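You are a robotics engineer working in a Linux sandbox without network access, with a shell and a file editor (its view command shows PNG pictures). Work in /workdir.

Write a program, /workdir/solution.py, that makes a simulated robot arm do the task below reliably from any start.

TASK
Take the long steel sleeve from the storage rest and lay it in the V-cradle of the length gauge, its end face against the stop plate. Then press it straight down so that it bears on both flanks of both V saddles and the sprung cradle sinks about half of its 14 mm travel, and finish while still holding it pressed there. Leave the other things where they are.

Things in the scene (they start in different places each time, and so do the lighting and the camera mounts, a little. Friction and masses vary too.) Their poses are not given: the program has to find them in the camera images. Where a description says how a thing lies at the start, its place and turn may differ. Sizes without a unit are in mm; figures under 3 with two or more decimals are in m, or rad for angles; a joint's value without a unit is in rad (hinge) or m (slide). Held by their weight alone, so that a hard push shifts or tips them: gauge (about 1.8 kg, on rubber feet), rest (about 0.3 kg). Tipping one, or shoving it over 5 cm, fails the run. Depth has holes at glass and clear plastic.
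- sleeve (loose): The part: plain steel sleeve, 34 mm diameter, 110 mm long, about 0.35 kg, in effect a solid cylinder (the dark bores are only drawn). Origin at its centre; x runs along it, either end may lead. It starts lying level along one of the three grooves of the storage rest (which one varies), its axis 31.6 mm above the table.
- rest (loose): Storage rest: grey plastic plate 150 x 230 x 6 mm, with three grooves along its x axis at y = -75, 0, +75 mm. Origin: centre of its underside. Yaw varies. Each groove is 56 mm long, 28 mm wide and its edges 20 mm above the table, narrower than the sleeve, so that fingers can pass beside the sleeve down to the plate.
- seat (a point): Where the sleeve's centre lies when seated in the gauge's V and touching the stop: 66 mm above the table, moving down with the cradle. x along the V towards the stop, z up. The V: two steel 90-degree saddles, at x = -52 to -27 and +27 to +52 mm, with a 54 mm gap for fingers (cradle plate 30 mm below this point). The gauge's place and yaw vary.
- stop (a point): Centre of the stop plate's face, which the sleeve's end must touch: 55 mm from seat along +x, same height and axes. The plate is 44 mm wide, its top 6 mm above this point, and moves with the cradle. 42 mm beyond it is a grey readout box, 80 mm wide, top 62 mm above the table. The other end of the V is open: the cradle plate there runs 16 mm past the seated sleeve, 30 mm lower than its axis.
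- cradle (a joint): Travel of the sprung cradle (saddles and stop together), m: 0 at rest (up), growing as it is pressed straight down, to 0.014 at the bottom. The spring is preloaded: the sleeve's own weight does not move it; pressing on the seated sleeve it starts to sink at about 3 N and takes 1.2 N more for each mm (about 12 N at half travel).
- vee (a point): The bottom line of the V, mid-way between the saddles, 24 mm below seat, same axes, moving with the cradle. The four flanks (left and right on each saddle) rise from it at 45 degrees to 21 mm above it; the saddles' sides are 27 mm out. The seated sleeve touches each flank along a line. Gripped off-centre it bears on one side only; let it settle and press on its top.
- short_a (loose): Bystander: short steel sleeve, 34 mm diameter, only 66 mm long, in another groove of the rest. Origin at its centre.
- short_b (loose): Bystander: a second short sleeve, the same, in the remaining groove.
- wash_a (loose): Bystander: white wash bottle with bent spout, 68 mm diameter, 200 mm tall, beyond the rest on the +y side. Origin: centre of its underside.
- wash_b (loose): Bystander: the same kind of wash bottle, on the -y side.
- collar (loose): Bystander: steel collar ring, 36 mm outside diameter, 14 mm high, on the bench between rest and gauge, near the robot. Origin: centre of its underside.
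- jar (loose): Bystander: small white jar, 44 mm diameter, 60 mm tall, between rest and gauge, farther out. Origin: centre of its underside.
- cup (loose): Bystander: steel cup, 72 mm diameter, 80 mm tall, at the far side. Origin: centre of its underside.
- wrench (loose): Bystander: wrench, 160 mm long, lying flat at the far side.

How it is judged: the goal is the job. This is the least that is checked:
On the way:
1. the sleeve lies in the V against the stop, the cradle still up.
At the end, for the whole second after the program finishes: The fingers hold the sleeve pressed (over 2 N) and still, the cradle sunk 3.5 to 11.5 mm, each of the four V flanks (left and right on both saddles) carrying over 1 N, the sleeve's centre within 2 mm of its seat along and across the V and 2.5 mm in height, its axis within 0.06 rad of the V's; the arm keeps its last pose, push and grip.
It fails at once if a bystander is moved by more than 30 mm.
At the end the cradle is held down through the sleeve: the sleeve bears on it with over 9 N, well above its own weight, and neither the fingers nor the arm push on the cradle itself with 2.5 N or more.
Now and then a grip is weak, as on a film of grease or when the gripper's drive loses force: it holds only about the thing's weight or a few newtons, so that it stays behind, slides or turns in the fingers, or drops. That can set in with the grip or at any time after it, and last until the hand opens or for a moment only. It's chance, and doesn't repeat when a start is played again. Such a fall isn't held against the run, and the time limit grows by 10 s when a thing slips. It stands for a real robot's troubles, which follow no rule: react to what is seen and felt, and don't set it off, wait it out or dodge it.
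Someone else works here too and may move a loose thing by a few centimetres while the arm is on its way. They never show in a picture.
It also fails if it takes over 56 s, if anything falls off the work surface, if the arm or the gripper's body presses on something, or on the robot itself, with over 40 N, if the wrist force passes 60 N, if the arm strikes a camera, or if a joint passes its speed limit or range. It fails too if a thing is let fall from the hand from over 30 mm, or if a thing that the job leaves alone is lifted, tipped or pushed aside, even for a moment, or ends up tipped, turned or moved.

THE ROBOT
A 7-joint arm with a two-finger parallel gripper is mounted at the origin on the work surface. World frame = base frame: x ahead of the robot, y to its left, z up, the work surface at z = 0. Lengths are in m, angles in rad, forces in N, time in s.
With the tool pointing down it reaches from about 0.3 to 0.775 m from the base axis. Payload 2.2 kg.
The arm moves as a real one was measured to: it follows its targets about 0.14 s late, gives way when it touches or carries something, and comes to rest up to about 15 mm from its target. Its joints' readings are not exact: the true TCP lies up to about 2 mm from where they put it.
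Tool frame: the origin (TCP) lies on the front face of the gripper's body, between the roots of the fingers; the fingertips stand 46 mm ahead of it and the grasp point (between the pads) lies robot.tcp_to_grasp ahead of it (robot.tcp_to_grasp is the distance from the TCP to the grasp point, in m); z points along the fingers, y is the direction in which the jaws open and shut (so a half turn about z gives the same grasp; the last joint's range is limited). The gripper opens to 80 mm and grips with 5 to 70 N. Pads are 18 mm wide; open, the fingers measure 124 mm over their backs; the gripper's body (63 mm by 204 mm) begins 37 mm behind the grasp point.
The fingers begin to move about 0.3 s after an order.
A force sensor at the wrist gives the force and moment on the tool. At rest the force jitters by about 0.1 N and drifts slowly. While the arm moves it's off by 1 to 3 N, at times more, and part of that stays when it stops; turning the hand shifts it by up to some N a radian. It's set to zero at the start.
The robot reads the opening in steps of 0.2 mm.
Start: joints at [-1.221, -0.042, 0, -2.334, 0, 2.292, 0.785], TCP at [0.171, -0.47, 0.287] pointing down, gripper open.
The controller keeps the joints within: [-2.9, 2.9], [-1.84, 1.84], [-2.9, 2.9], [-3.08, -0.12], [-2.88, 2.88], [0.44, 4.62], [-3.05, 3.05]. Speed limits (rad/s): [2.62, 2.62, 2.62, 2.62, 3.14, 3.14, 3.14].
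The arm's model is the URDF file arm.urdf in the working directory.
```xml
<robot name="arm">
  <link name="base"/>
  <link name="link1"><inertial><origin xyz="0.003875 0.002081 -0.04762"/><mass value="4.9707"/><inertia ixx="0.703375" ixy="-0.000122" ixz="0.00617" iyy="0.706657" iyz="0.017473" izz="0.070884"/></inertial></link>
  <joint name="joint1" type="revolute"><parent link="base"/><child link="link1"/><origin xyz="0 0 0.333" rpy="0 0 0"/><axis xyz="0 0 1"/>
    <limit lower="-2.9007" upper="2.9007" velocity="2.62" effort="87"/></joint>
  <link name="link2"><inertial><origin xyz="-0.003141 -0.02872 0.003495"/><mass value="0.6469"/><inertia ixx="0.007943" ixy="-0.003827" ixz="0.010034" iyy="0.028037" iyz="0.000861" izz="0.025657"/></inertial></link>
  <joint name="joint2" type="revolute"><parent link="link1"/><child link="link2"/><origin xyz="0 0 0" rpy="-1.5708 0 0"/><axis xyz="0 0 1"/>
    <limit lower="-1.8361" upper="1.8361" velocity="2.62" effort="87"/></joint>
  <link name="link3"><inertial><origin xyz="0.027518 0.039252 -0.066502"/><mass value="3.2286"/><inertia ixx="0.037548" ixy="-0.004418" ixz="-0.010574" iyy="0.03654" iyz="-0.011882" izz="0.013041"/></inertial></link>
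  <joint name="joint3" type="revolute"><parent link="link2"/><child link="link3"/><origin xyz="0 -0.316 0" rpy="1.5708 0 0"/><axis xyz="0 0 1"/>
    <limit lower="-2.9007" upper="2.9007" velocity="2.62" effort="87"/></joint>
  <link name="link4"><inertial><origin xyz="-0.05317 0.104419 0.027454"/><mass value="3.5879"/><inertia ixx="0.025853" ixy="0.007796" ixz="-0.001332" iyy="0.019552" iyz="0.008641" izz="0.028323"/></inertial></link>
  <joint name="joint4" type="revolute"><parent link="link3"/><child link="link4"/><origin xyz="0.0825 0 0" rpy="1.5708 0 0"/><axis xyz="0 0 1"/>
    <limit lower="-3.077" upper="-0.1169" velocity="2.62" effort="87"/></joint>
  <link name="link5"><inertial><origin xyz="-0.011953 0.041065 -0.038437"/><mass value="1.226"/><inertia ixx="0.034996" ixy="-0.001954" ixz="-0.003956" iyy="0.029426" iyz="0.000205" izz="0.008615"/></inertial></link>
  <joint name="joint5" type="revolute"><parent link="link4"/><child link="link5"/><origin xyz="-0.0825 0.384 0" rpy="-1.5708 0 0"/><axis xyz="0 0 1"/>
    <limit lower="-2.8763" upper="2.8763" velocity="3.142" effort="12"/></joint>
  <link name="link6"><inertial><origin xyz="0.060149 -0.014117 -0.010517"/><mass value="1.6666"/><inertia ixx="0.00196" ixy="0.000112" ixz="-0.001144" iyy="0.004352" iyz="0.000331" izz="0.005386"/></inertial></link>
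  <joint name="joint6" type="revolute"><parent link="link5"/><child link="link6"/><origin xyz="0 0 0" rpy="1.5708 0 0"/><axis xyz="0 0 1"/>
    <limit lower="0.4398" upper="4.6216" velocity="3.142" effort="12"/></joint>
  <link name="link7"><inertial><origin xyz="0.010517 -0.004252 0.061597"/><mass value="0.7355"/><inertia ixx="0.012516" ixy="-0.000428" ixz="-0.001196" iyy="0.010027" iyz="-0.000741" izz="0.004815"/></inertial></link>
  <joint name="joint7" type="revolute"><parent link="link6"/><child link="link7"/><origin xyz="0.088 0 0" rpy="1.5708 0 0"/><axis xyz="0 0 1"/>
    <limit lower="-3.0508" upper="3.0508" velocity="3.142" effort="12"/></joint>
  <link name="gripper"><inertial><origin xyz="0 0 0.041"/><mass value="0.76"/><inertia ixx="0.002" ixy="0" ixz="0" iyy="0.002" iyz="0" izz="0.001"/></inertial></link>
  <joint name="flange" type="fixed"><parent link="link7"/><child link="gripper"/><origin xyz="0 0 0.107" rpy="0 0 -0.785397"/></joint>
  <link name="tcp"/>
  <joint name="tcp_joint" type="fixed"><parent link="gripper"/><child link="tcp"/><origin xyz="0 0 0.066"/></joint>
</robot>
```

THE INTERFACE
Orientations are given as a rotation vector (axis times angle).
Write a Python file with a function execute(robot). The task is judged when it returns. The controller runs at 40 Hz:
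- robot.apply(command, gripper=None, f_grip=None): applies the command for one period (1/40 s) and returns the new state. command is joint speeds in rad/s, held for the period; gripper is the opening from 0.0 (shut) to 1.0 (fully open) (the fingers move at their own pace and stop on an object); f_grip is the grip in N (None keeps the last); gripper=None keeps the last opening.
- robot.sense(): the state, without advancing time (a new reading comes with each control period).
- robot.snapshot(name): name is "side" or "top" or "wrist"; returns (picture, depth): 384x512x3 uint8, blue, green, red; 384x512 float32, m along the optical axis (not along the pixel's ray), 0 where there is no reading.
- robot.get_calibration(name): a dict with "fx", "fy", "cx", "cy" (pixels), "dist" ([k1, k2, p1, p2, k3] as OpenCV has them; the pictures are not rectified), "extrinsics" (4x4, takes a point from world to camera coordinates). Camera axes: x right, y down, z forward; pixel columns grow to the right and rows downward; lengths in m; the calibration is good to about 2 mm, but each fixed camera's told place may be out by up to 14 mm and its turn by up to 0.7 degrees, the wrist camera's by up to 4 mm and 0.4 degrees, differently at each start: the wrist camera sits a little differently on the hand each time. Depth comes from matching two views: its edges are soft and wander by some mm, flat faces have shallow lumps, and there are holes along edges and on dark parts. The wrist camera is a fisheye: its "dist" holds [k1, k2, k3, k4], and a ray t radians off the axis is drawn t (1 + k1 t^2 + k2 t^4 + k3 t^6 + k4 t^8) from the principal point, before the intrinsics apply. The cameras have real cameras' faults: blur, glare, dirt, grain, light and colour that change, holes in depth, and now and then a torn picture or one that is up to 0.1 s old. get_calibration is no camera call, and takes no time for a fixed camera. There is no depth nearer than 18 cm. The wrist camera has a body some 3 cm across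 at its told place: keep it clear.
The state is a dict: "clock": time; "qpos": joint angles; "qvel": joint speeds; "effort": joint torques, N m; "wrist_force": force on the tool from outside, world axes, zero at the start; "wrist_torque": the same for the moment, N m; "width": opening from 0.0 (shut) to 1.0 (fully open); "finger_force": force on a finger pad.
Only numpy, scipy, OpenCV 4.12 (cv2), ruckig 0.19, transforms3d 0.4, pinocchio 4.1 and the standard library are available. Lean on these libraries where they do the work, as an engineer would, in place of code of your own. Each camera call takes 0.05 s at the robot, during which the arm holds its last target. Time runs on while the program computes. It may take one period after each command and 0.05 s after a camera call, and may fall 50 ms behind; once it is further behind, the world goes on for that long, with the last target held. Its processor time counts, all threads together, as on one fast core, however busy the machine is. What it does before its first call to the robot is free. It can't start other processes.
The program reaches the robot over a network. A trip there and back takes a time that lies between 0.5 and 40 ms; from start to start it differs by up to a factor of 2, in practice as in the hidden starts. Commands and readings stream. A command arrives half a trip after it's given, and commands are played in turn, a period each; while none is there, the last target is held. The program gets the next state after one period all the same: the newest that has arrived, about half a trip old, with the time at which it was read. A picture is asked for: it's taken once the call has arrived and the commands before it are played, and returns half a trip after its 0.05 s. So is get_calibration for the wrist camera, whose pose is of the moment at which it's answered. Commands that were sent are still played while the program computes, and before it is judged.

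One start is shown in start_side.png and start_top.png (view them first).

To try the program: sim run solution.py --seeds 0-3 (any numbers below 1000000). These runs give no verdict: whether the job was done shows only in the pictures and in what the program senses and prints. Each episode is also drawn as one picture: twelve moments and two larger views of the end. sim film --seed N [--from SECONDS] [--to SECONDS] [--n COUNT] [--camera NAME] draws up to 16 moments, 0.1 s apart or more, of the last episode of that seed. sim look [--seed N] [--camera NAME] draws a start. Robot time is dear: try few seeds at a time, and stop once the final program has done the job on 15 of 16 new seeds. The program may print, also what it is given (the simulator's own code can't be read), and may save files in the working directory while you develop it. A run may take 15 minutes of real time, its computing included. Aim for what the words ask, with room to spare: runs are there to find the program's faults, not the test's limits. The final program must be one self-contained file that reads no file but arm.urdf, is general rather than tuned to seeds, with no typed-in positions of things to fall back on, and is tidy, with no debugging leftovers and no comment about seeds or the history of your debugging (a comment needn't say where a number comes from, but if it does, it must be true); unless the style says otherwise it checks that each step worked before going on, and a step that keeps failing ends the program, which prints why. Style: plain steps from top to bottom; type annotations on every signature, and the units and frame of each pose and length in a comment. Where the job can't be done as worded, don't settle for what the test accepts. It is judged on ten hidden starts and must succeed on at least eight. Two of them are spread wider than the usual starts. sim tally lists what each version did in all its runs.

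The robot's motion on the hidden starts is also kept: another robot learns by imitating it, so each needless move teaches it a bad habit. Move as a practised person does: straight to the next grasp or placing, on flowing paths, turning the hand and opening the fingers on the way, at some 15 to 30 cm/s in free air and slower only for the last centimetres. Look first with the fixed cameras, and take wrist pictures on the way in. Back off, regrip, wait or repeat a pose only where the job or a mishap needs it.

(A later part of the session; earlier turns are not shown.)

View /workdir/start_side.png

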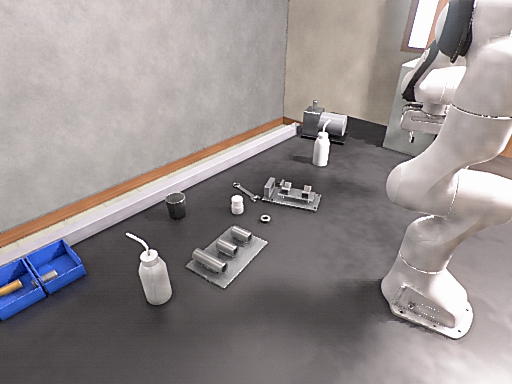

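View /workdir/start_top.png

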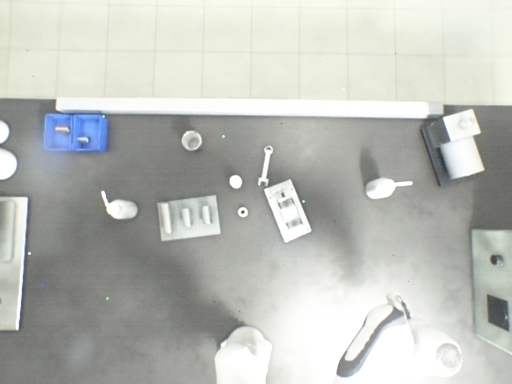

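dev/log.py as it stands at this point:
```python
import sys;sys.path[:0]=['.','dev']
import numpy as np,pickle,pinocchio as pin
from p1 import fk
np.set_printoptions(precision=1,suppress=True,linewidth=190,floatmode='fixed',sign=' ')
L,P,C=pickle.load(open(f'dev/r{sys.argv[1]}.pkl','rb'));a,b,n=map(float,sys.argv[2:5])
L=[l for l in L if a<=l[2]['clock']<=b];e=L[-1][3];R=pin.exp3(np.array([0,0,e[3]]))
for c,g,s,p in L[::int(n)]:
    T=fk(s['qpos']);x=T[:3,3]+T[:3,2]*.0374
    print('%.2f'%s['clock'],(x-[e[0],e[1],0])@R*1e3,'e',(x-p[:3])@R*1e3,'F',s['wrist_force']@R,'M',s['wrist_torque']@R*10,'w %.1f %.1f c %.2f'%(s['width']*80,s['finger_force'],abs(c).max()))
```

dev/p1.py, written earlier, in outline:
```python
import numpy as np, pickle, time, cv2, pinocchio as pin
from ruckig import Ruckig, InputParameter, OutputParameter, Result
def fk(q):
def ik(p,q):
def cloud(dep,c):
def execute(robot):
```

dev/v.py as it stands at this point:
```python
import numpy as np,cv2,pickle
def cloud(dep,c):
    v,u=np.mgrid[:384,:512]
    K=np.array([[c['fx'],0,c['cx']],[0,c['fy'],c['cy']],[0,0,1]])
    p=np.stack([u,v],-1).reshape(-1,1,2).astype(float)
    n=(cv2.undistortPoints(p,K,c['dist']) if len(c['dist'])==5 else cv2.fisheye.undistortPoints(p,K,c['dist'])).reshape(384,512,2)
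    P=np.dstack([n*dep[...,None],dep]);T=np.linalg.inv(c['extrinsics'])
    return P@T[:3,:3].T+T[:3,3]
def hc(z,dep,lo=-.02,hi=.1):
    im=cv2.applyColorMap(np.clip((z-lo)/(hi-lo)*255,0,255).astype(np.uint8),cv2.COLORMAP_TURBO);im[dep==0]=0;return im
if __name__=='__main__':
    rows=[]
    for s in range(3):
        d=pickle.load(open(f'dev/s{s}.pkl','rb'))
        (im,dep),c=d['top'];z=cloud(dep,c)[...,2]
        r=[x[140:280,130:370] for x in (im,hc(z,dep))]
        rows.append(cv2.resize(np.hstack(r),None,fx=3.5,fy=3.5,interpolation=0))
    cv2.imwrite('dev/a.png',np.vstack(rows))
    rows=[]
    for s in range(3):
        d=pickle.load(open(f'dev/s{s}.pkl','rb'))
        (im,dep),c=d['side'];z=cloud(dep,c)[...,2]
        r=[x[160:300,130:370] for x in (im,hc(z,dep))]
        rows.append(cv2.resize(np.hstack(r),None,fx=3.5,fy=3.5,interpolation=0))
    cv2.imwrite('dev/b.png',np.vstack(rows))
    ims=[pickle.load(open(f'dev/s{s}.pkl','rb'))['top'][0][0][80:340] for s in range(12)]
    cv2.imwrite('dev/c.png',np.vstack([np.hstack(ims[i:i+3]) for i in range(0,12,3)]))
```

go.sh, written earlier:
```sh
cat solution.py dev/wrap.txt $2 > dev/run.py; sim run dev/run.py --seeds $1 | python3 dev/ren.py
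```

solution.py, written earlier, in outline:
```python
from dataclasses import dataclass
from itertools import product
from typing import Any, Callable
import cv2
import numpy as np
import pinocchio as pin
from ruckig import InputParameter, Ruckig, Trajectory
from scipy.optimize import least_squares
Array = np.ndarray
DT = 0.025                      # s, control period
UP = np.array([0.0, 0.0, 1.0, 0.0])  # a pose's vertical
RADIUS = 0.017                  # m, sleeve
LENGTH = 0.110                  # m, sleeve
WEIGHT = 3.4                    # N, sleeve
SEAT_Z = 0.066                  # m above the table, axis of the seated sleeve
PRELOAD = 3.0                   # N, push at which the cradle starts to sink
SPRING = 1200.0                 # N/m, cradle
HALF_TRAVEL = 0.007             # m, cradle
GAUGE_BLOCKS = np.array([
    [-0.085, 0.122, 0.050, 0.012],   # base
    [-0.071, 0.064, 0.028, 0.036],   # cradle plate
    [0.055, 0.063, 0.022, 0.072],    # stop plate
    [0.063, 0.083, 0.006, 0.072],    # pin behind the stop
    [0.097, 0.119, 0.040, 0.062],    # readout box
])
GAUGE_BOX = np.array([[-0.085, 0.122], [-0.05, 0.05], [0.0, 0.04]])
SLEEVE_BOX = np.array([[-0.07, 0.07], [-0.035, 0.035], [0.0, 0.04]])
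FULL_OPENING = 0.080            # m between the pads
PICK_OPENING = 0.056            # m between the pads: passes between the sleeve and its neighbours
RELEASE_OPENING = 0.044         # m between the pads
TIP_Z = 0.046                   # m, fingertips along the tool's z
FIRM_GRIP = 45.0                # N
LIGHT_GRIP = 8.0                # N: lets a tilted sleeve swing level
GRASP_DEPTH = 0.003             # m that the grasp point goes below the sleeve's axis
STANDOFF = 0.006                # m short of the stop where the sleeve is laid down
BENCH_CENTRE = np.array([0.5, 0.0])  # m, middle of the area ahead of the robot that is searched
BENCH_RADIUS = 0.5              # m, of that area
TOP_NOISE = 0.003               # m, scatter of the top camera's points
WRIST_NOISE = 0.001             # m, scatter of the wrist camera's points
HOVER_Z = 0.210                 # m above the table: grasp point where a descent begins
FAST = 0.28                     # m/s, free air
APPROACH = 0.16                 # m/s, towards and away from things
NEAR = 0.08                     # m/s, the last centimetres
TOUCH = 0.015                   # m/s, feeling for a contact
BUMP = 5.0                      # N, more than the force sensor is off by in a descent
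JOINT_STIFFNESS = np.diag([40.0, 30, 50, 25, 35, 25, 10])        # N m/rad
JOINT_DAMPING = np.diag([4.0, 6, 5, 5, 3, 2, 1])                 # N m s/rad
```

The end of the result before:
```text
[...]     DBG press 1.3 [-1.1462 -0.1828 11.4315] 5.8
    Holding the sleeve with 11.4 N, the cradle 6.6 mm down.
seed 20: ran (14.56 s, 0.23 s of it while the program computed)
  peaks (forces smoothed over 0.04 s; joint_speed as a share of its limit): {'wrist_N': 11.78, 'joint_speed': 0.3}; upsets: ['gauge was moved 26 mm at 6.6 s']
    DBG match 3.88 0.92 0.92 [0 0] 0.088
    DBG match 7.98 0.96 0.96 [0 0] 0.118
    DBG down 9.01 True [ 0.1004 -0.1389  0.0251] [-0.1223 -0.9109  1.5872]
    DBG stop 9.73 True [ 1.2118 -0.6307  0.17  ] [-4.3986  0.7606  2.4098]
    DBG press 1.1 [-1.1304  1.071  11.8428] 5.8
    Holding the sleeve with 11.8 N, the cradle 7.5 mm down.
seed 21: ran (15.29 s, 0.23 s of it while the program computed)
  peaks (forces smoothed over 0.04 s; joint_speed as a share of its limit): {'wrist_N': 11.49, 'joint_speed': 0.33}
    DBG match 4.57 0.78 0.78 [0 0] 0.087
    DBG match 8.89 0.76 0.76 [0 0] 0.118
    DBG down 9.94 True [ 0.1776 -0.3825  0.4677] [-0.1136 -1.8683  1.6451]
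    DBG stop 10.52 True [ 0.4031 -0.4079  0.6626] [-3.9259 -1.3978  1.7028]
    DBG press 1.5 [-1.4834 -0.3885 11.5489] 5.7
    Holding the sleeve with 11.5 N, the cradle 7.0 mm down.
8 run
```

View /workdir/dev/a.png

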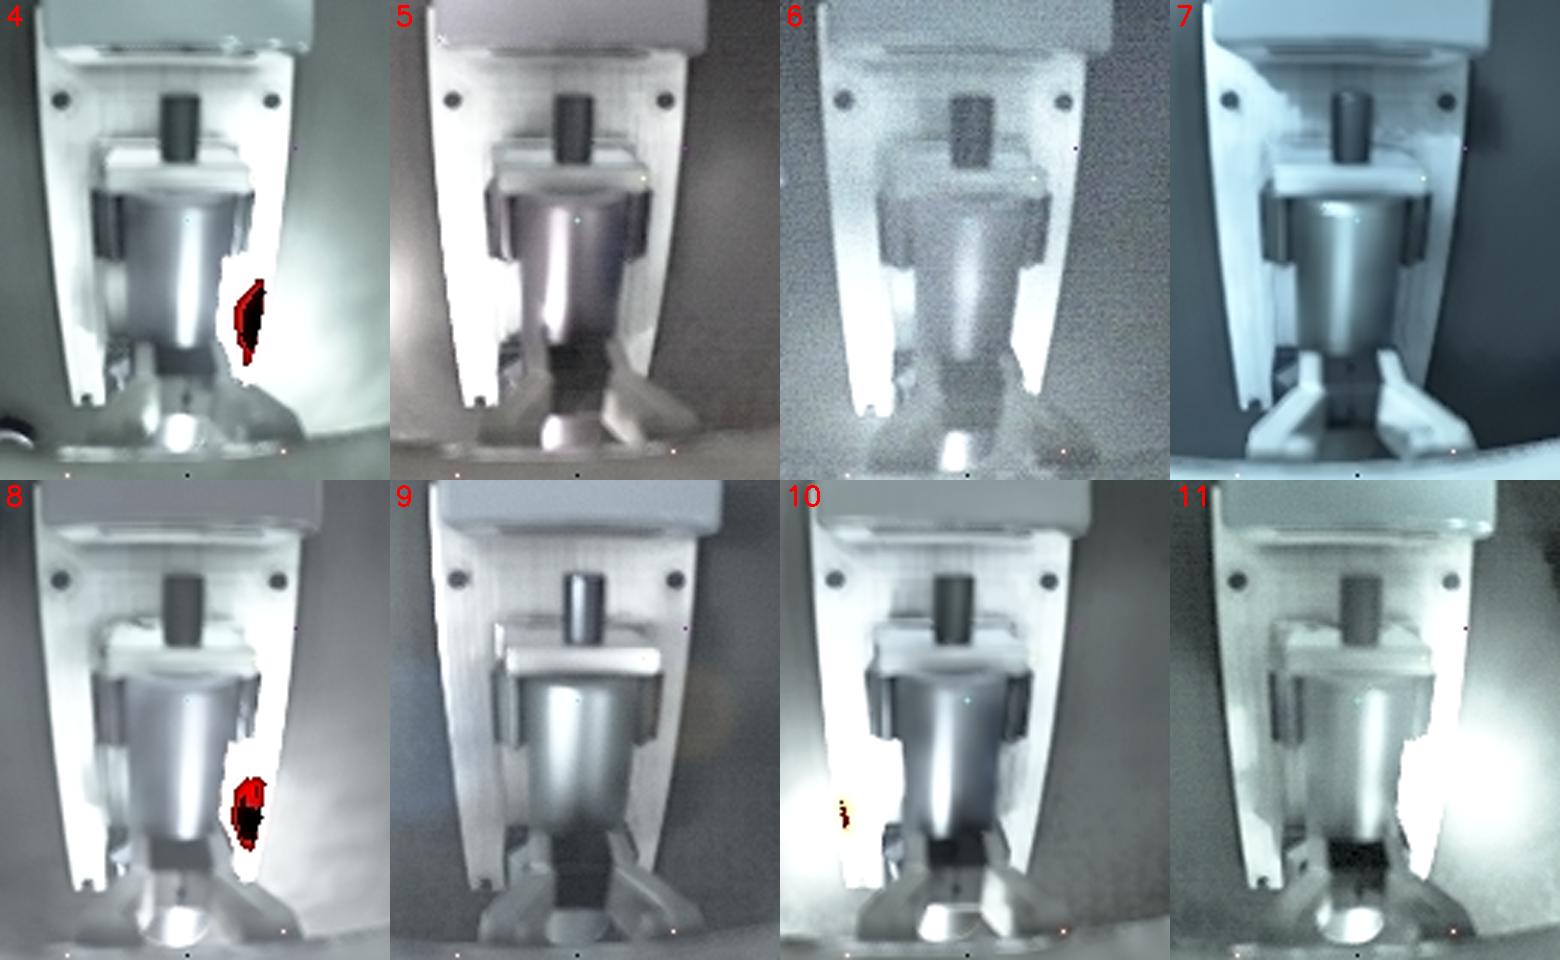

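```bash
cd /workdir; mk(){ cat > dev/h_$1.txt <<E
_S={}
def _HOOK(s,g,f):
    a=_A[0];p=a.pose();t=a.state['clock']
    if 't' not in _S and a.load>0 and ($2): _S['t']=t; print('inject',t,p)
    if 't' in _S and g>0: _S['t']=-99
    if 't' in _S and t<_S['t']+$3: return .45,f
    return g,f
E
}
mk a True 0.7; mk b "p[2]>.15" 0.5; mk c "p[1]<0 and p[2]<.11" 0.8; mk d "a.touching" 5; mk e "p[2]>.06" 0.5
i=22; for h in a b c d e; do sh dev/go.sh $i dev/h_$h.txt | grep -v -e printed -e 'DBG match'; i=$((i+1)); done; python3 dev/log.py 4 9.3 10 2
```

```text
seed 22: stopped at 18.81 s: the program stopped with an error, or used up its computing time (18.81 s, 0.29 s of it while the program computed)
  peaks (forces smoothed over 0.04 s; joint_speed as a share of its limit): {'wrist_N': 11.44, 'joint_speed': 0.32}
    Traceback (most recent call last):
      File "/workdir/dev/run.py", line 790, in execute
        for _ in range(40): r.apply(np.zeros(7))
                            ~~~~~~~^^^^^^^^^^^^^
      File "/workdir/dev/run.py", line 780, in apply
        if s.hook: gripper,f_grip=s.hook(s,gripper,f_grip)
                                  ~~~~~~^^^^^^^^^^^^^^^^^^
      File "/workdir/dev/run.py", line 798, in _HOOK
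        if 't' in _S and g>0: _S['t']=-99
                         ^^^
    TypeError: '>' not supported between instances of 'NoneType' and 'int'
    DBG Scene(sleeve=array([0.5308, 0.3538, 0.0317, 0.2469]), gauge=array([ 0.5396, -0.2409,  0.066 ,  0.1732]), camera_error=0.0002146375167322561, grip_behind=0.008, grip_below=-0.004) 0.056 0.183
    inject 5.775 [0.5229 0.3523 0.0353 0.2474]
    Mishap at 7.0 s: the sleeve has slipped out of the fingers.
    DBG again 7.90 [0.5182 0.3517 0.0315 0.2515]
    DBG again 8.15 [0.5184 0.3522 0.0314 0.249 ]
    DBG Scene(sleeve=array([0.5207, 0.3512, 0.0318, 0.2448]), gauge=array([ 0.5396, -0.2409,  0.066 ,  0.1732]), camera_error=0.0005825056273313419, grip_behind=0.008, grip_below=0.003) 0.056 0.182
    DBG [ 0.5483 -0.2331  0.066   0.1544] 0.0087 0.184
    DBG down 15.61 True [ 0.2085 -0.0605  1.4681] [-0.4698 -0.9352  1.8087]
    DBG stop 16.33 True [ 1.8872 -1.0753  1.4203] [-3.5154 -0.1642  1.429 ]
    DBG press 1.2 [-0.986   0.5218 11.5431] 5.7
    Holding the sleeve with 11.5 N, the cradle 7.6 mm down.
seed 22 drawn, picture: /workdir/pics/film_41_22.png
1 run
seed 23: stopped at 17.42 s: the program stopped with an error, or used up its computing time (17.42 s, 0.18 s of it while the program computed)
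  peaks (forces smoothed over 0.04 s; joint_speed as a share of its limit): {'wrist_N': 11.35, 'joint_speed': 0.3}; upsets: ['gauge was moved 27 mm at 7.2 s']
    Traceback (most recent call last):
      File "/workdir/dev/run.py", line 790, in execute
        for _ in range(40): r.apply(np.zeros(7))
                            ~~~~~~~^^^^^^^^^^^^^
      File "/workdir/dev/run.py", line 780, in apply
        if s.hook: gripper,f_grip=s.hook(s,gripper,f_grip)
                                  ~~~~~~^^^^^^^^^^^^^^^^^^
      File "/workdir/dev/run.py", line 798, in _HOOK
        if 't' in _S and g>0: _S['t']=-99
                         ^^^
    TypeError: '>' not supported between instances of 'NoneType' and 'int'
    DBG Scene(sleeve=array([ 0.5226,  0.2944,  0.0315, -0.2038]), gauge=array([ 0.5198, -0.2371,  0.066 , -0.4353]), camera_error=0.00024454805872897896, grip_behind=0.0, grip_below=0.003) 0.056 0.184
    inject 6.3917 [ 0.5177  0.2106  0.152  -0.2415]
    Mishap at 7.3 s: the sleeve has slipped out of the fingers.
    DBG again 8.29 [ 0.5179 -0.0328  0.0169 -0.2103]
    DBG again 8.54 [ 0.5181 -0.033   0.0168 -0.1981]
    DBG Scene(sleeve=array([ 0.5172, -0.0329,  0.0167, -0.2064]), gauge=array([ 0.5198, -0.2371,  0.066 , -0.4353]), camera_error=0.0005349222001003601, grip_behind=0.0, grip_below=0.003) 0.056 0.184
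    DBG [ 0.5445 -0.21    0.066  -0.4268] -0.0023 0.184
    DBG down 14.40 True [ 0.2084 -0.493  -0.1062] [-0.7486 -1.0863  2.7445]
    DBG stop 14.97 True [-0.2627 -0.4167  0.1627] [-4.4175 -0.667   2.337 ]
    DBG press 1.4 [-1.5725 -0.336  11.5357] 5.6
    Holding the sleeve with 11.5 N, the cradle 7.4 mm down.
seed 23 drawn, picture: /workdir/pics/film_42_23.png
1 run
seed 24: stopped at 12.16 s: the program stopped with an error, or used up its computing time (12.16 s, 0.12 s of it while the program computed)
  peaks (forces smoothed over 0.04 s; joint_speed as a share of its limit): {'wrist_N': 12.24, 'joint_speed': 0.31}; upsets: ['gauge was moved 35 mm at 6.3 s']
    Traceback (most recent call last):
      File "/workdir/dev/run.py", line 790, in execute
        for _ in range(40): r.apply(np.zeros(7))
                            ~~~~~~~^^^^^^^^^^^^^
      File "/workdir/dev/run.py", line 780, in apply
        if s.hook: gripper,f_grip=s.hook(s,gripper,f_grip)
                                  ~~~~~~^^^^^^^^^^^^^^^^^^
      File "/workdir/dev/run.py", line 798, in _HOOK
        if 't' in _S and g>0: _S['t']=-99
                         ^^^
    TypeError: '>' not supported between instances of 'NoneType' and 'int'
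    DBG Scene(sleeve=array([ 0.4552,  0.1194,  0.0319, -0.2932]), gauge=array([ 0.4162, -0.3217,  0.066 ,  0.0055]), camera_error=-0.0032368105223267215, grip_behind=0.0, grip_below=0.003) 0.056 0.184
    DBG [ 0.396  -0.3388  0.066  -0.0056] 0.0011 0.184
    inject 7.7833 [ 0.3889 -0.3433  0.1072 -0.0067]
    DBG down 8.96 True [ 0.2267 -0.6283 -2.8013] [-1.3739 -1.0933  2.2538]
    DBG stop 9.66 True [ 2.7098 -0.4166 -2.6724] [-4.5315  0.0356  2.8353]
    DBG press 1.1 [-1.0524  1.5226 12.22  ] 6.1
    Holding the sleeve with 12.2 N, the cradle 7.4 mm down.
seed 24 drawn, picture: /workdir/pics/film_43_24.png
1 run
seed 25: stopped at 13.70 s: the program stopped with an error, or used up its computing time (13.7 s, 0.09 s of it while the program computed)
  peaks (forces smoothed over 0.04 s; joint_speed as a share of its limit): {'wrist_N': 11.05, 'joint_speed': 0.29}
    Traceback (most recent call last):
      File "/workdir/dev/run.py", line 790, in execute
        for _ in range(40): r.apply(np.zeros(7))
                            ~~~~~~~^^^^^^^^^^^^^
      File "/workdir/dev/run.py", line 780, in apply
        if s.hook: gripper,f_grip=s.hook(s,gripper,f_grip)
                                  ~~~~~~^^^^^^^^^^^^^^^^^^
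      File "/workdir/dev/run.py", line 798, in _HOOK
        if 't' in _S and g>0: _S['t']=-99
                         ^^^
    TypeError: '>' not supported between instances of 'NoneType' and 'int'
    DBG Scene(sleeve=array([0.5331, 0.2008, 0.0316, 0.2087]), gauge=array([ 0.5436, -0.182 ,  0.066 , -0.1601]), camera_error=-0.002307178831619617, grip_behind=0.0, grip_below=0.003) 0.056 0.183
    DBG [ 0.5468 -0.1831  0.066  -0.1403] 0.0003 0.184
    DBG down 8.78 True [-0.0315 -0.0734  0.7987] [-0.2696  1.1375  1.985 ]
    inject 8.775 [ 0.5402 -0.1846  0.0638 -0.1403]
    DBG stop 9.82 False [ 9.5563 -0.1919  3.6163] [ 0.4659 -0.1855  3.8999]
    DBG stop 11.28 True [-2.9782  0.4823  4.1583] [-8.3884  2.1492  6.0632]
    DBG press 1.2 [-1.4103  0.0715 11.1929] 5.5
    Holding the sleeve with 11.2 N, the cradle 7.1 mm down.
seed 25 drawn, picture: /workdir/pics/film_44_25.png
1 run
seed 26: stopped at 17.02 s: the program stopped with an error, or used up its computing time (17.02 s, 1.82 s of it while the program computed)
  peaks (forces smoothed over 0.04 s; joint_speed as a share of its limit): {'wrist_N': 4.55, 'joint_speed': 0.32}
    Traceback (most recent call last):
      File "/workdir/dev/run.py", line 790, in execute
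        for _ in range(40): r.apply(np.zeros(7))
                            ~~~~~~~^^^^^^^^^^^^^
      File "/workdir/dev/run.py", line 780, in apply
        if s.hook: gripper,f_grip=s.hook(s,gripper,f_grip)
                                  ~~~~~~^^^^^^^^^^^^^^^^^^
      File "/workdir/dev/run.py", line 798, in _HOOK
        if 't' in _S and g>0: _S['t']=-99
                         ^^^
    TypeError: '>' not supported between instances of 'NoneType' and 'int'
    
    During handling of the above exception, another exception occurred:
    
    Traceback (most recent call last):
      File "/workdir/dev/run.py", line 793, in execute
        fn='dev/r_%d.pkl'%_t.time_ns(); print(fn); pickle.dump((r.log,r.pics,r.cal),open(fn,'wb'))
                                                   ~~~~~~~~~~~^^^^^^^^^^^^^^^^^^^^^^^^^^^^^^^^^^^^
    OSError: [Errno 27] File too large
    DBG Scene(sleeve=array([ 0.5757,  0.3036,  0.0312, -0.2408]), gauge=array([ 0.5212, -0.2364,  0.066 ,  0.2313]), camera_error=-0.0005213457459953604, grip_behind=0.0, grip_below=0.003) 0.056 0.184
    inject 5.9333 [ 0.576   0.3032  0.0635 -0.2401]
    Mishap at 6.9 s: the sleeve has slipped out of the fingers.
    DBG again 7.88 None
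    DBG again 8.27 None
    DBG again 8.65 None
    DBG again 9.00 None
    DBG again 9.36 None
    DBG again 9.75 [ 0.6453  0.0129  0.0196 -0.1219]
    DBG again 10.05 [ 0.6338 -0.2546  0.0156 -0.8189]
    DBG again 10.42 None
    DBG again 10.82 None
    DBG again 11.19 None
    DBG again 11.56 None
    DBG again 11.92 None
    DBG again 12.28 None
    DBG again 12.69 None
    DBG again 13.05 None
    DBG again 13.43 None
    DBG again 13.82 None
    DBG again 14.19 None
    DBG again 14.57 None
    DBG again 14.94 None
    DBG again 15.31 None
    DBG again 15.66 None
    DBG again 16.02 None
    DBG again 16.38 None
    DBG again 16.73 None
    Giving up: the sleeve can't be found lying still.
seed 26 drawn, picture: /workdir/pics/film_45_26.png
1 run
9.30 [-6.3 -0.2 64.7] e [ 0.1  0.8  0.4] F [ 2.3 -0.1 -2.9] M [-0.2 -0.3  0.1] w 33.0 45.0 c 0.06
9.35 [-5.6 -0.0 64.7] e [ 0.0  0.9  0.4] F [ 1.9 -0.1 -2.4] M [ 0.1 -0.4  0.3] w 33.0 45.0 c 0.06
9.40 [-4.8  0.1 64.6] e [ 0.1  1.0  0.3] F [ 1.8 -0.0 -3.0] M [ 0.1 -0.1  0.1] w 33.0 45.0 c 0.05
9.45 [-4.0  0.1 64.4] e [ 0.2  1.1  0.1] F [ 2.2  0.0 -2.9] M [-0.0 -0.4  0.2] w 33.0 45.0 c 0.04
9.50 [-3.2  0.0 64.2] e [ 0.2  1.0 -0.0] F [ 2.3 -0.3 -3.1] M [ 0.1 -0.4  0.2] w 33.0 45.0 c 0.05
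9.55 [-2.5 -0.0 64.2] e [ 0.2  0.9 -0.1] F [ 2.4  0.0 -2.5] M [-0.2 -0.4  0.2] w 33.0 45.0 c 0.05
9.60 [-1.7 -0.1 64.2] e [ 0.2  0.9 -0.1] F [ 2.1 -0.2 -2.9] M [-0.0 -0.5  0.1] w 33.0 45.0 c 0.06
9.65 [-1.0 -0.0 64.3] e [ 0.2  0.9  0.0] F [ 2.5 -0.5 -2.8] M [-0.1 -0.6  0.3] w 33.0 45.0 c 0.06
9.70 [-0.3  0.1 64.4] e [ 0.2  1.0  0.1] F [ 2.1 -0.2 -2.7] M [ 0.3 -0.3  0.1] w 33.0 45.0 c 0.06
9.75 [-0.1  0.0 64.2] e [-0.5  1.0 -0.1] F [ 1.3 -0.2 -2.8] M [-0.1  1.2  0.1] w 33.0 45.0 c 0.12
9.80 [-0.1 -0.0 64.0] e [-1.1  0.9 -0.3] F [-0.1 -0.5 -2.3] M [-0.1  4.7  0.5] w 33.0 45.0 c 0.08
9.85 [  0.0   0.0  63.8] e [-1.8  0.9 -0.5] F [-1.5 -0.5 -1.9] M [ 0.1  6.7  0.9] w 33.0 45.0 c 0.10
9.90 [-0.0 -0.0 63.7] e [-0.0 -0.0 -0.1] F [-1.7 -0.3 -1.7] M [ 0.3  6.6  1.0] w 33.0 45.0 c 0.50
9.95 [-0.1  0.0 63.6] e [-0.1  0.0 -0.2] F [-0.1 -0.2 -1.7] M [ 0.7  3.7  0.7] w 33.0 45.0 c 0.02
10.00 [-0.1  0.1 63.6] e [-0.1  0.1 -0.2] F [-0.1 -0.1 -1.6] M [ 0.6  3.5  0.6] w 33.0 45.0 c 0.08
```

View /workdir/pics/film_45_26.png

View /workdir/pics/film_41_22.png

```bash
cd /workdir; sed -i 's/^    a=_A\[0\]/    if g is None: return g,f\n    a=_A[0]/' dev/h_*.txt; sed -i 's/r.log,r.pics,r.cal/r.log,r.pics[:12]+r.pics[12:][-1:],r.cal/' dev/wrap.txt
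cat > dev/t2.py <<'E'
import sys;sys.path[:0]=['.','dev']
import solution as S,numpy as np,pickle,time,cv2
from p1 import fk
from v import hc
np.set_printoptions(precision=4,suppress=True,linewidth=170)
class A:
    def __init__(s):s.robot=s
    def get_calibration(s,n):return s.c
    def snapshot(s,n):return s.p
    def tool(s):return fk(s.q)
def load(seed):
    L,P,C=pickle.load(open(f'dev/r{seed}.pkl','rb'));a=A();a.c,a.q=C['wrist'];w=S.DepthCamera(a,'wrist');a.c=C['top'][0];t=S.DepthCamera(a,'top')
    return a,w,t,P,L
if __name__=='__main__':
  ims=[]
  for i in range(26):
    a,w,t,P,L=load(i);W=[p for p in P if p[0]=='wrist'];a.p=W[0][1];a.q=W[0][2]['qpos'];c=fk(a.q)[:3,3];X=w.look(c,.25);s=S.find_sleeve(X,c,.09,0,.001)
    x,y,z=S.local(X,s).T;m=(abs(x)<.033)&(abs(y)<.104)&(z>.063)
    a.p=P[0][1];T=t.look(S.BENCH_CENTRE,.7);o=[]
    for k,p in((1,s),(-1,L[-1][3])):
        b=np.median(T[(T[:,2]>.14)&(T[:,2]<.22)&(T[:,1]*k>.3)&(T[:,1]*k<.58)&(T[:,0]>.35)&(T[:,0]<.75)],0);o.append(S.local(b,p)[:2])
    print(i,m.sum(),np.c_[x,y,z][m][:2].ravel(),o,S.choose_grasp(X,s))
    if i in(22,0,17):ims.append(np.vstack([W[0][1][0],hc(W[0][1][1],W[0][1][1],.15,.35)]))
  cv2.imwrite('dev/a.png',np.hstack(ims))
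E
python3 dev/t2.py; python3 dev/log.py 22 4.0 7.2 3
```

View /workdir/dev/a.png

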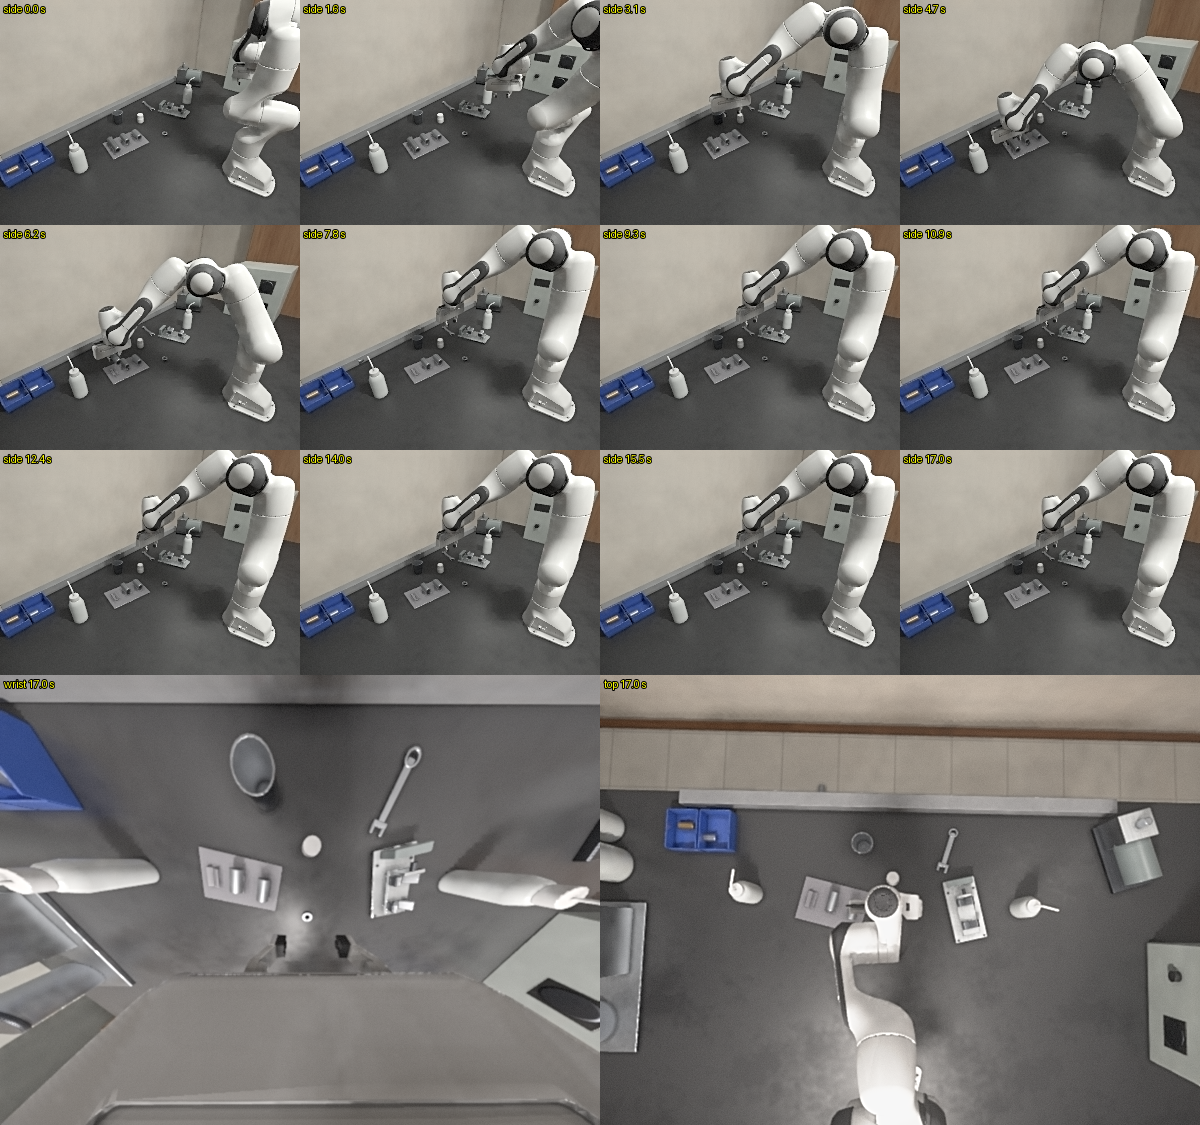

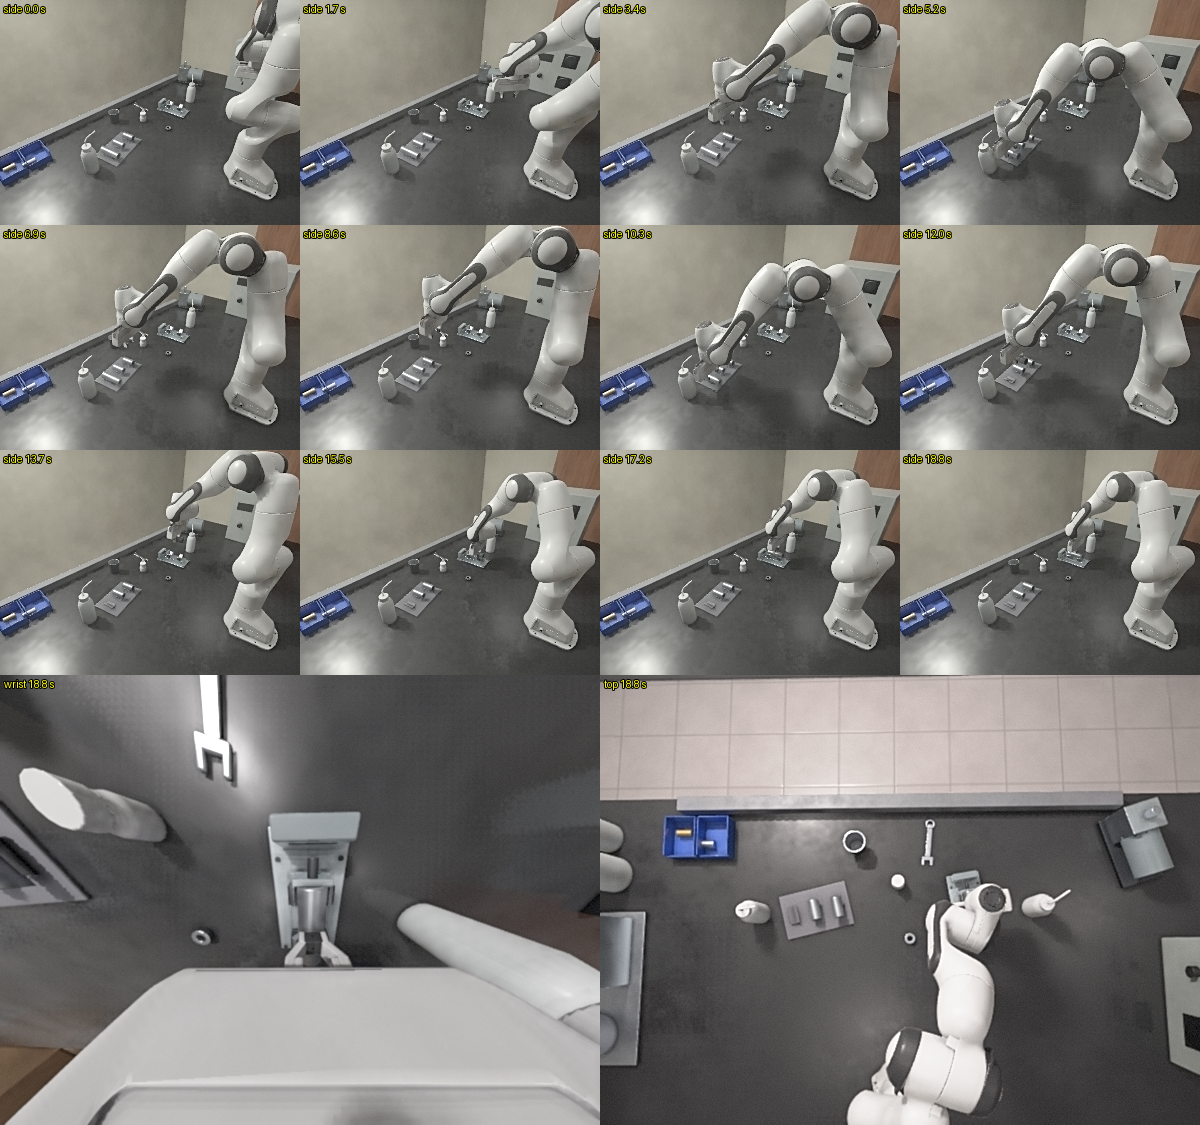

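```text
0 0 [] [array([0.1339, 0.12  ]), array([ 0.1864, -0.1544])] (0.0, 0.003, 0.056)
1 0 [] [array([0.0536, 0.4535]), array([-0.0956, -0.276 ])] (0.0, 0.003, 0.056)
2 0 [] [array([-0.094 ,  0.2822]), array([ 0.1271, -0.1964])] (0.0, 0.003, 0.056)
3 0 [] [array([0.1858, 0.305 ]), array([ 0.2059, -0.2899])] (0.0, 0.003, 0.056)
4 0 [] [array([0.0739, 0.2091]), array([ 0.2529, -0.2762])] (0.0, 0.003, 0.056)
5 0 [] [array([-0.1485,  0.2361]), array([ 0.0835, -0.2239])] (0.0, 0.003, 0.056)
6 0 [] [array([-0.1143,  0.229 ]), array([-0.0381, -0.2923])] (0.0, 0.003, 0.056)
7 0 [] [array([0.0367, 0.3656]), array([ 0.0476, -0.2218])] (0.0, 0.003, 0.056)
8 0 [] [array([-0.0296,  0.3086]), array([-0.0994, -0.338 ])] (0.0, 0.003, 0.056)
9 0 [] [array([0.2022, 0.0535]), array([ 0.0649, -0.3165])] (0.0, 0.003, 0.056)
10 0 [] [array([0.1494, 0.2663]), array([ 0.1326, -0.2753])] (0.0, 0.003, 0.056)
11 0 [] [array([-0.0989,  0.2355]), array([ 0.0824, -0.1413])] (0.0, 0.003, 0.056)
12 0 [] [array([-0.0224,  0.4837]), array([ 0.2366, -0.1587])] (0.0, 0.003, 0.056)
13 0 [] [array([0.1282, 0.2447]), array([ 0.1278, -0.2626])] (0.0, 0.003, 0.056)
14 0 [] [array([0.0349, 0.3667]), array([ 0.0511, -0.2296])] (0.0, 0.003, 0.056)
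15 0 [] [array([-0.0036,  0.4406]), array([ 0.1585, -0.1968])] (0.0, 0.003, 0.056)
16 0 [] [array([0.1007, 0.2674]), array([ 0.026, -0.324])] (0.0, 0.003, 0.056)
17 0 [] [array([0.0872, 0.121 ]), array([ 0.006 , -0.3313])] (0.0, 0.003, 0.056)
18 0 [] [array([0.1   , 0.3971]), array([ 0.1719, -0.2339])] (0.0, 0.003, 0.056)
19 0 [] [array([-0.0524,  0.1994]), array([ 0.1307, -0.2319])] (0.0, 0.003, 0.056)
20 0 [] [array([0.2352, 0.2798]), array([ 0.1259, -0.1416])] (0.0, 0.003, 0.056)
21 0 [] [array([-0.0341,  0.1526]), array([ 0.0492, -0.2455])] (0.0, 0.003, 0.056)
22 107 [0.0328 0.0728 0.0682 0.0325 0.0726 0.0748] [array([0.0237, 0.091 ]), array([-0.034, -0.214])] (0.008, -0.004, 0.056)
23 0 [] [array([0.0274, 0.1919]), array([ 0.0842, -0.2769])] (0.0, 0.003, 0.056)
24 0 [] [array([0.0213, 0.3768]), array([ 0.2149, -0.0899])] (0.0, 0.003, 0.056)
25 0 [] [array([0.0378, 0.2884]), array([ 0.0824, -0.2893])] (0.0, 0.003, 0.056)
4.03 [  50.5  189.1  196.8] e [ 0.5  0.1  0.9] F [ 2.5 -0.9  0.3] M [ 0.0 -0.3 -0.6] w 56.1 0.0 c 1.34
4.15 [  50.7  189.2  179.2] e [ 0.7  0.2  2.6] F [ 3.0 -2.2  0.8] M [ 0.2 -0.1 -0.6] w 56.1 0.0 c 0.51
4.22 [  50.3  189.1  166.6] e [ 0.4 -0.1  1.6] F [ 0.9 -2.2 -0.0] M [-0.2 -0.1 -0.6] w 56.1 0.0 c 0.27
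4.30 [  49.6  190.2  155.1] e [ 0.3 -0.3 -0.0] F [ 1.1 -0.6 -0.6] M [-0.3 -0.1 -0.5] w 56.1 0.0 c 0.30
4.38 [  48.8  192.5  145.7] e [ 0.6 -0.2 -0.9] F [ 1.7 -1.5 -0.1] M [ 0.1  0.1 -0.5] w 56.1 0.0 c 0.32
4.45 [  47.9  194.9  137.0] e [ 0.5  0.1 -0.7] F [ 0.8  1.3 -0.3] M [ 0.4  0.2 -0.6] w 56.1 0.0 c 0.48
4.53 [  47.2  196.0  127.0] e [ 0.3  0.4  0.0] F [ 2.1  1.5  1.1] M [ 0.4  0.4 -0.6] w 56.1 0.0 c 0.49
4.60 [  47.1  196.0  115.6] e [ 0.1  0.3  0.5] F [ 1.8 -0.3  0.4] M [-0.1 -0.1 -0.5] w 56.1 0.0 c 0.41
4.67 [  46.8  195.9  103.5] e [-0.1  0.2  0.4] F [ 2.0  0.3  0.1] M [-0.1 -0.2 -0.5] w 56.1 0.0 c 0.31
4.80 [  46.2  195.6   84.7] e [-0.8 -0.0  0.3] F [ 1.4  0.6  0.5] M [ 0.3  0.1 -0.8] w 56.1 0.0 c 0.20
4.88 [  46.4  195.7   76.2] e [-0.5  0.1  0.7] F [ 1.2  0.1  1.8] M [ 0.2  1.2 -0.2] w 56.1 0.0 c 0.13
4.95 [  46.5  195.7   68.4] e [-0.4  0.1  0.5] F [ 1.2 -0.6  0.0] M [-0.0  1.2  0.1] w 56.1 0.0 c 0.12
5.03 [  46.6  195.8   61.3] e [-0.3  0.1 -0.0] F [ 1.5 -0.6  1.5] M [-0.1  1.4  0.1] w 56.1 0.0 c 0.25
5.10 [  46.7  195.8   55.1] e [-0.2  0.2 -0.3] F [ 1.0 -1.7  0.2] M [-0.2  1.2 -0.0] w 56.1 0.0 c 0.17
5.17 [  46.7  195.8   49.0] e [-0.2  0.2 -0.4] F [ 0.3 -0.7 -0.5] M [-0.2  0.8  0.0] w 56.1 0.0 c 0.17
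5.25 [  46.8  195.8   43.1] e [-0.2  0.2 -0.3] F [ 1.5 -0.8  0.4] M [-0.2  1.1 -0.2] w 56.1 0.0 c 0.03
5.33 [  46.9  195.9   38.1] e [-0.1  0.2 -0.2] F [ 0.8 -1.1 -1.5] M [-0.1  1.1  0.1] w 56.1 0.0 c 0.23
5.40 [  47.0  195.9   35.5] e [ 0.0  0.3 -0.5] F [ 1.4 -1.0 -0.0] M [-0.2  0.7 -0.0] w 56.1 0.0 c 0.35
5.47 [  46.9  195.9   35.2] e [-0.0  0.2 -0.4] F [ 1.9 -1.1  0.8] M [-0.1  0.1 -0.4] w 55.3 0.0 c 0.09
5.55 [  46.9  195.9   35.2] e [-0.0  0.2 -0.4] F [ 1.4 -0.8  0.4] M [-0.2  0.7 -0.2] w 49.8 0.0 c 0.01
5.62 [  46.9  195.9   35.2] e [-0.0  0.2 -0.4] F [ 1.3 -1.1  0.4] M [ 0.0  0.8 -0.2] w 42.8 0.0 c 0.00
5.70 [  46.9  195.9   35.2] e [-0.0  0.2 -0.4] F [ 1.4 -0.8  0.3] M [-0.0  0.7 -0.4] w 35.4 0.0 c 0.01
5.78 [  46.9  195.9   35.3] e [-0.0  0.3 -0.4] F [ 1.2 -0.0 -0.2] M [ 2.0  0.4 -0.6] w 33.0 45.0 c 0.02
5.85 [  47.1  196.0   35.5] e [ 0.1  0.3 -0.3] F [ 1.2 -1.1 -4.3] M [ 0.0  1.5 -0.6] w 33.0 45.0 c 0.35
5.92 [  47.4  195.9   36.6] e [ 0.4  0.2 -0.9] F [ 1.0 -1.5 -5.7] M [-0.8  1.6 -0.0] w 33.0 45.0 c 0.55
6.00 [  47.6  195.9   40.7] e [ 0.7  0.2 -2.1] F [ 0.2 -0.1 -6.1] M [-0.5  1.8  0.1] w 33.0 45.0 c 0.38
6.08 [  47.8  196.0   49.4] e [ 0.8  0.3 -2.7] F [ 0.1 -0.4 -5.9] M [-0.5  1.2 -0.1] w 33.0 45.0 c 0.26
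6.15 [  48.1  196.1   62.2] e [ 1.2  0.5 -1.5] F [ 0.4 -0.2 -1.1] M [-0.0  0.1 -0.7] w 35.3 0.0 c 0.21
6.22 [  48.8  196.4   77.5] e [ 1.9  0.7  1.8] F [ 1.8  0.5  0.9] M [ 0.5 -0.5 -0.5] w 35.9 0.0 c 0.29
6.30 [  48.1  195.4   91.3] e [ 1.3  0.7  3.6] F [ 2.4 -0.5  3.2] M [ 0.9  0.0 -0.7] w 35.9 0.0 c 0.52
6.38 [  46.6  191.7  102.8] e [ 0.8  0.7  3.2] F [ 1.1  0.9 -0.6] M [ 1.2 -0.0 -0.5] w 36.1 0.0 c 0.66
6.45 [  44.6  183.9  113.3] e [ 0.7  1.0  1.7] F [ 0.4  1.2  0.4] M [ 1.5 -0.2 -0.4] w 36.1 0.0 c 0.74
6.53 [  41.7  171.5  124.1] e [ 0.8  1.0  0.4] F [ 1.4  1.0 -0.3] M [ 1.3 -0.2 -0.6] w 36.1 0.0 c 0.76
6.60 [  37.6  154.7  135.6] e [ 0.7  0.8 -0.1] F [ 3.2 -0.5  1.3] M [ 1.1 -0.1 -0.5] w 36.1 0.0 c 0.61
6.67 [  32.6  135.0  147.7] e [ 0.3  0.6  0.1] F [ 1.3 -2.2  2.6] M [ 0.3 -0.1 -0.7] w 36.1 0.0 c 0.49
6.75 [  27.1  114.2  160.1] e [-0.3  0.2  0.4] F [ 0.4 -0.8 -0.2] M [ 0.0 -0.1 -0.4] w 36.1 0.0 c 0.52
6.83 [  21.8   93.5  172.4] e [-0.7 -0.1  0.7] F [-0.5 -1.3  1.0] M [-0.1  0.2 -0.6] w 35.3 0.0 c 0.51
6.90 [  16.8   73.0  184.5] e [-0.7 -0.1  0.9] F [ 1.5 -1.3 -1.5] M [-0.1  0.2 -0.6] w 29.8 0.0 c 0.48
6.97 [  12.0   52.8  195.9] e [-0.6  0.1  0.8] F [ 3.6 -1.4 -0.3] M [ 0.1  0.1 -0.5] w 22.8 0.0 c 0.43
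7.05 [   6.7   32.8  204.6] e [-1.1  0.1 -0.5] F [ 1.7 -2.6 -0.9] M [-0.4  0.1 -0.5] w 15.4 0.0 c 0.35
7.12 [   2.1   14.4  210.8] e [-1.4 -0.1 -2.0] F [ 1.5 -2.3  2.4] M [-0.9  0.5 -0.7] w 8.0 0.0 c 0.27
7.20 [ -0.8  -0.6 216.9] e [-0.8 -0.6 -2.2] F [ 1.7 -2.5 -0.1] M [-1.2  0.3 -0.6] w 2.0 0.0 c 0.16
```

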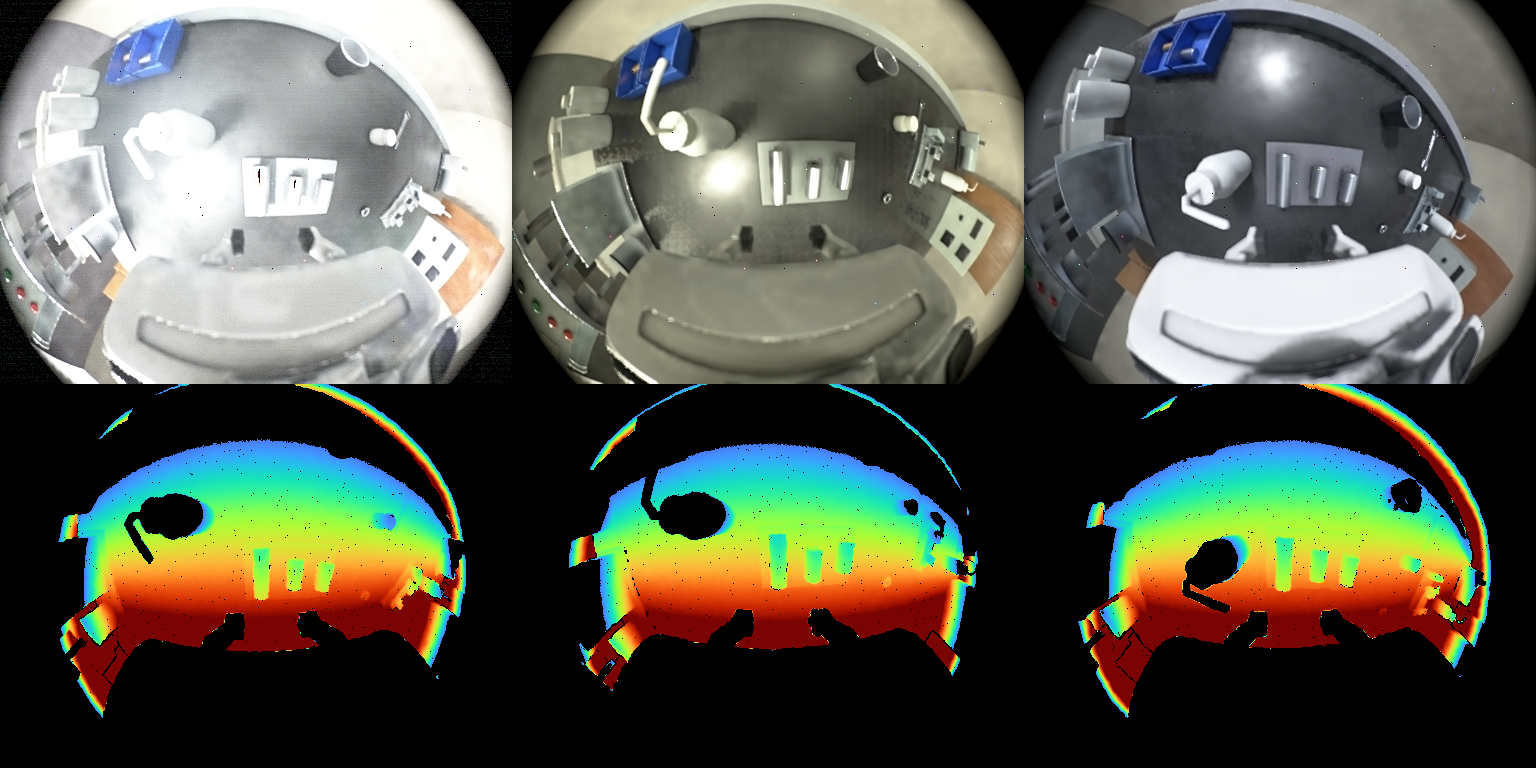

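```bash
cd /workdir; cat > dev/t3.py <<'E'
from t2 import *
from scipy.optimize import least_squares
for i in (22,17,21,0,11,23,19):
    a,w,t,P,L=load(i);W=[p for p in P if p[0]=='wrist'];s=None
    for k in ((0,1,3) if i==22 else (0,)):
        a.p=W[k][1];a.q=W[k][2]['qpos'];c=fk(a.q)[:3,3];X=w.look(c,.5)
        if s is None:s=S.find_sleeve(X,c,.09,0,.001)
        Y=S.local(X,s);b=Y[(Y[:,1]>.055)&(Y[:,1]<.25)&(abs(Y[:,0])<.2)&(Y[:,2]>.03)&(Y[:,2]<.1)]
        if len(b):print(i,'wrist',least_squares(lambda p:np.linalg.norm(b[:,:2]-p,axis=1)-.034,b[:,:2].mean(0)+[0,.02],loss='cauchy',f_scale=.001).x)
    a.p=P[0][1];T=t.look(S.BENCH_CENTRE,.6);s=S.find_sleeve(T,S.BENCH_CENTRE,.5,0,.003);Y=S.local(T,s);b=Y[(Y[:,2]>.07)&(np.linalg.norm(Y[:,:2],axis=1)<.25)]
    d=np.hypot(np.maximum(abs(b[:,0])-.0315,0),np.maximum(abs(b[:,1])-.102,0))
    if len(b):print('   top',b[b[:,2]>.1].mean(0),np.sort(b[:,2])[-40::8],np.sort(d)[:12:2])
E
python3 dev/t3.py
```

```text
22 wrist [0.0266 0.1067]
22 wrist [0.038  0.1145]
22 wrist [0.0383 0.1116]
   top [0.0254 0.0979 0.1322] [0.1528 0.1563 0.1592 0.163  0.1687] [0. 0. 0. 0. 0. 0.]
17 wrist [0.096  0.1189]
Traceback (most recent call last):
  File "/workdir/dev/t3.py", line 10, in <module>
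    a.p=P[0][1];T=t.look(S.BENCH_CENTRE,.6);s=S.find_sleeve(T,S.BENCH_CENTRE,.5,0,.003);Y=S.local(T,s);b=Y[(Y[:,2]>.07)&(np.linalg.norm(Y[:,:2],axis=1)<.25)]
                                                                                          ~~~~~~~^^^^^
  File "/workdir/solution.py", line 105, in local
    return (points - [pose[0], pose[1], 0.0]) @ turn(pose[3])
                      ~~~~^^^
TypeError: 'NoneType' object is not subscriptable
```

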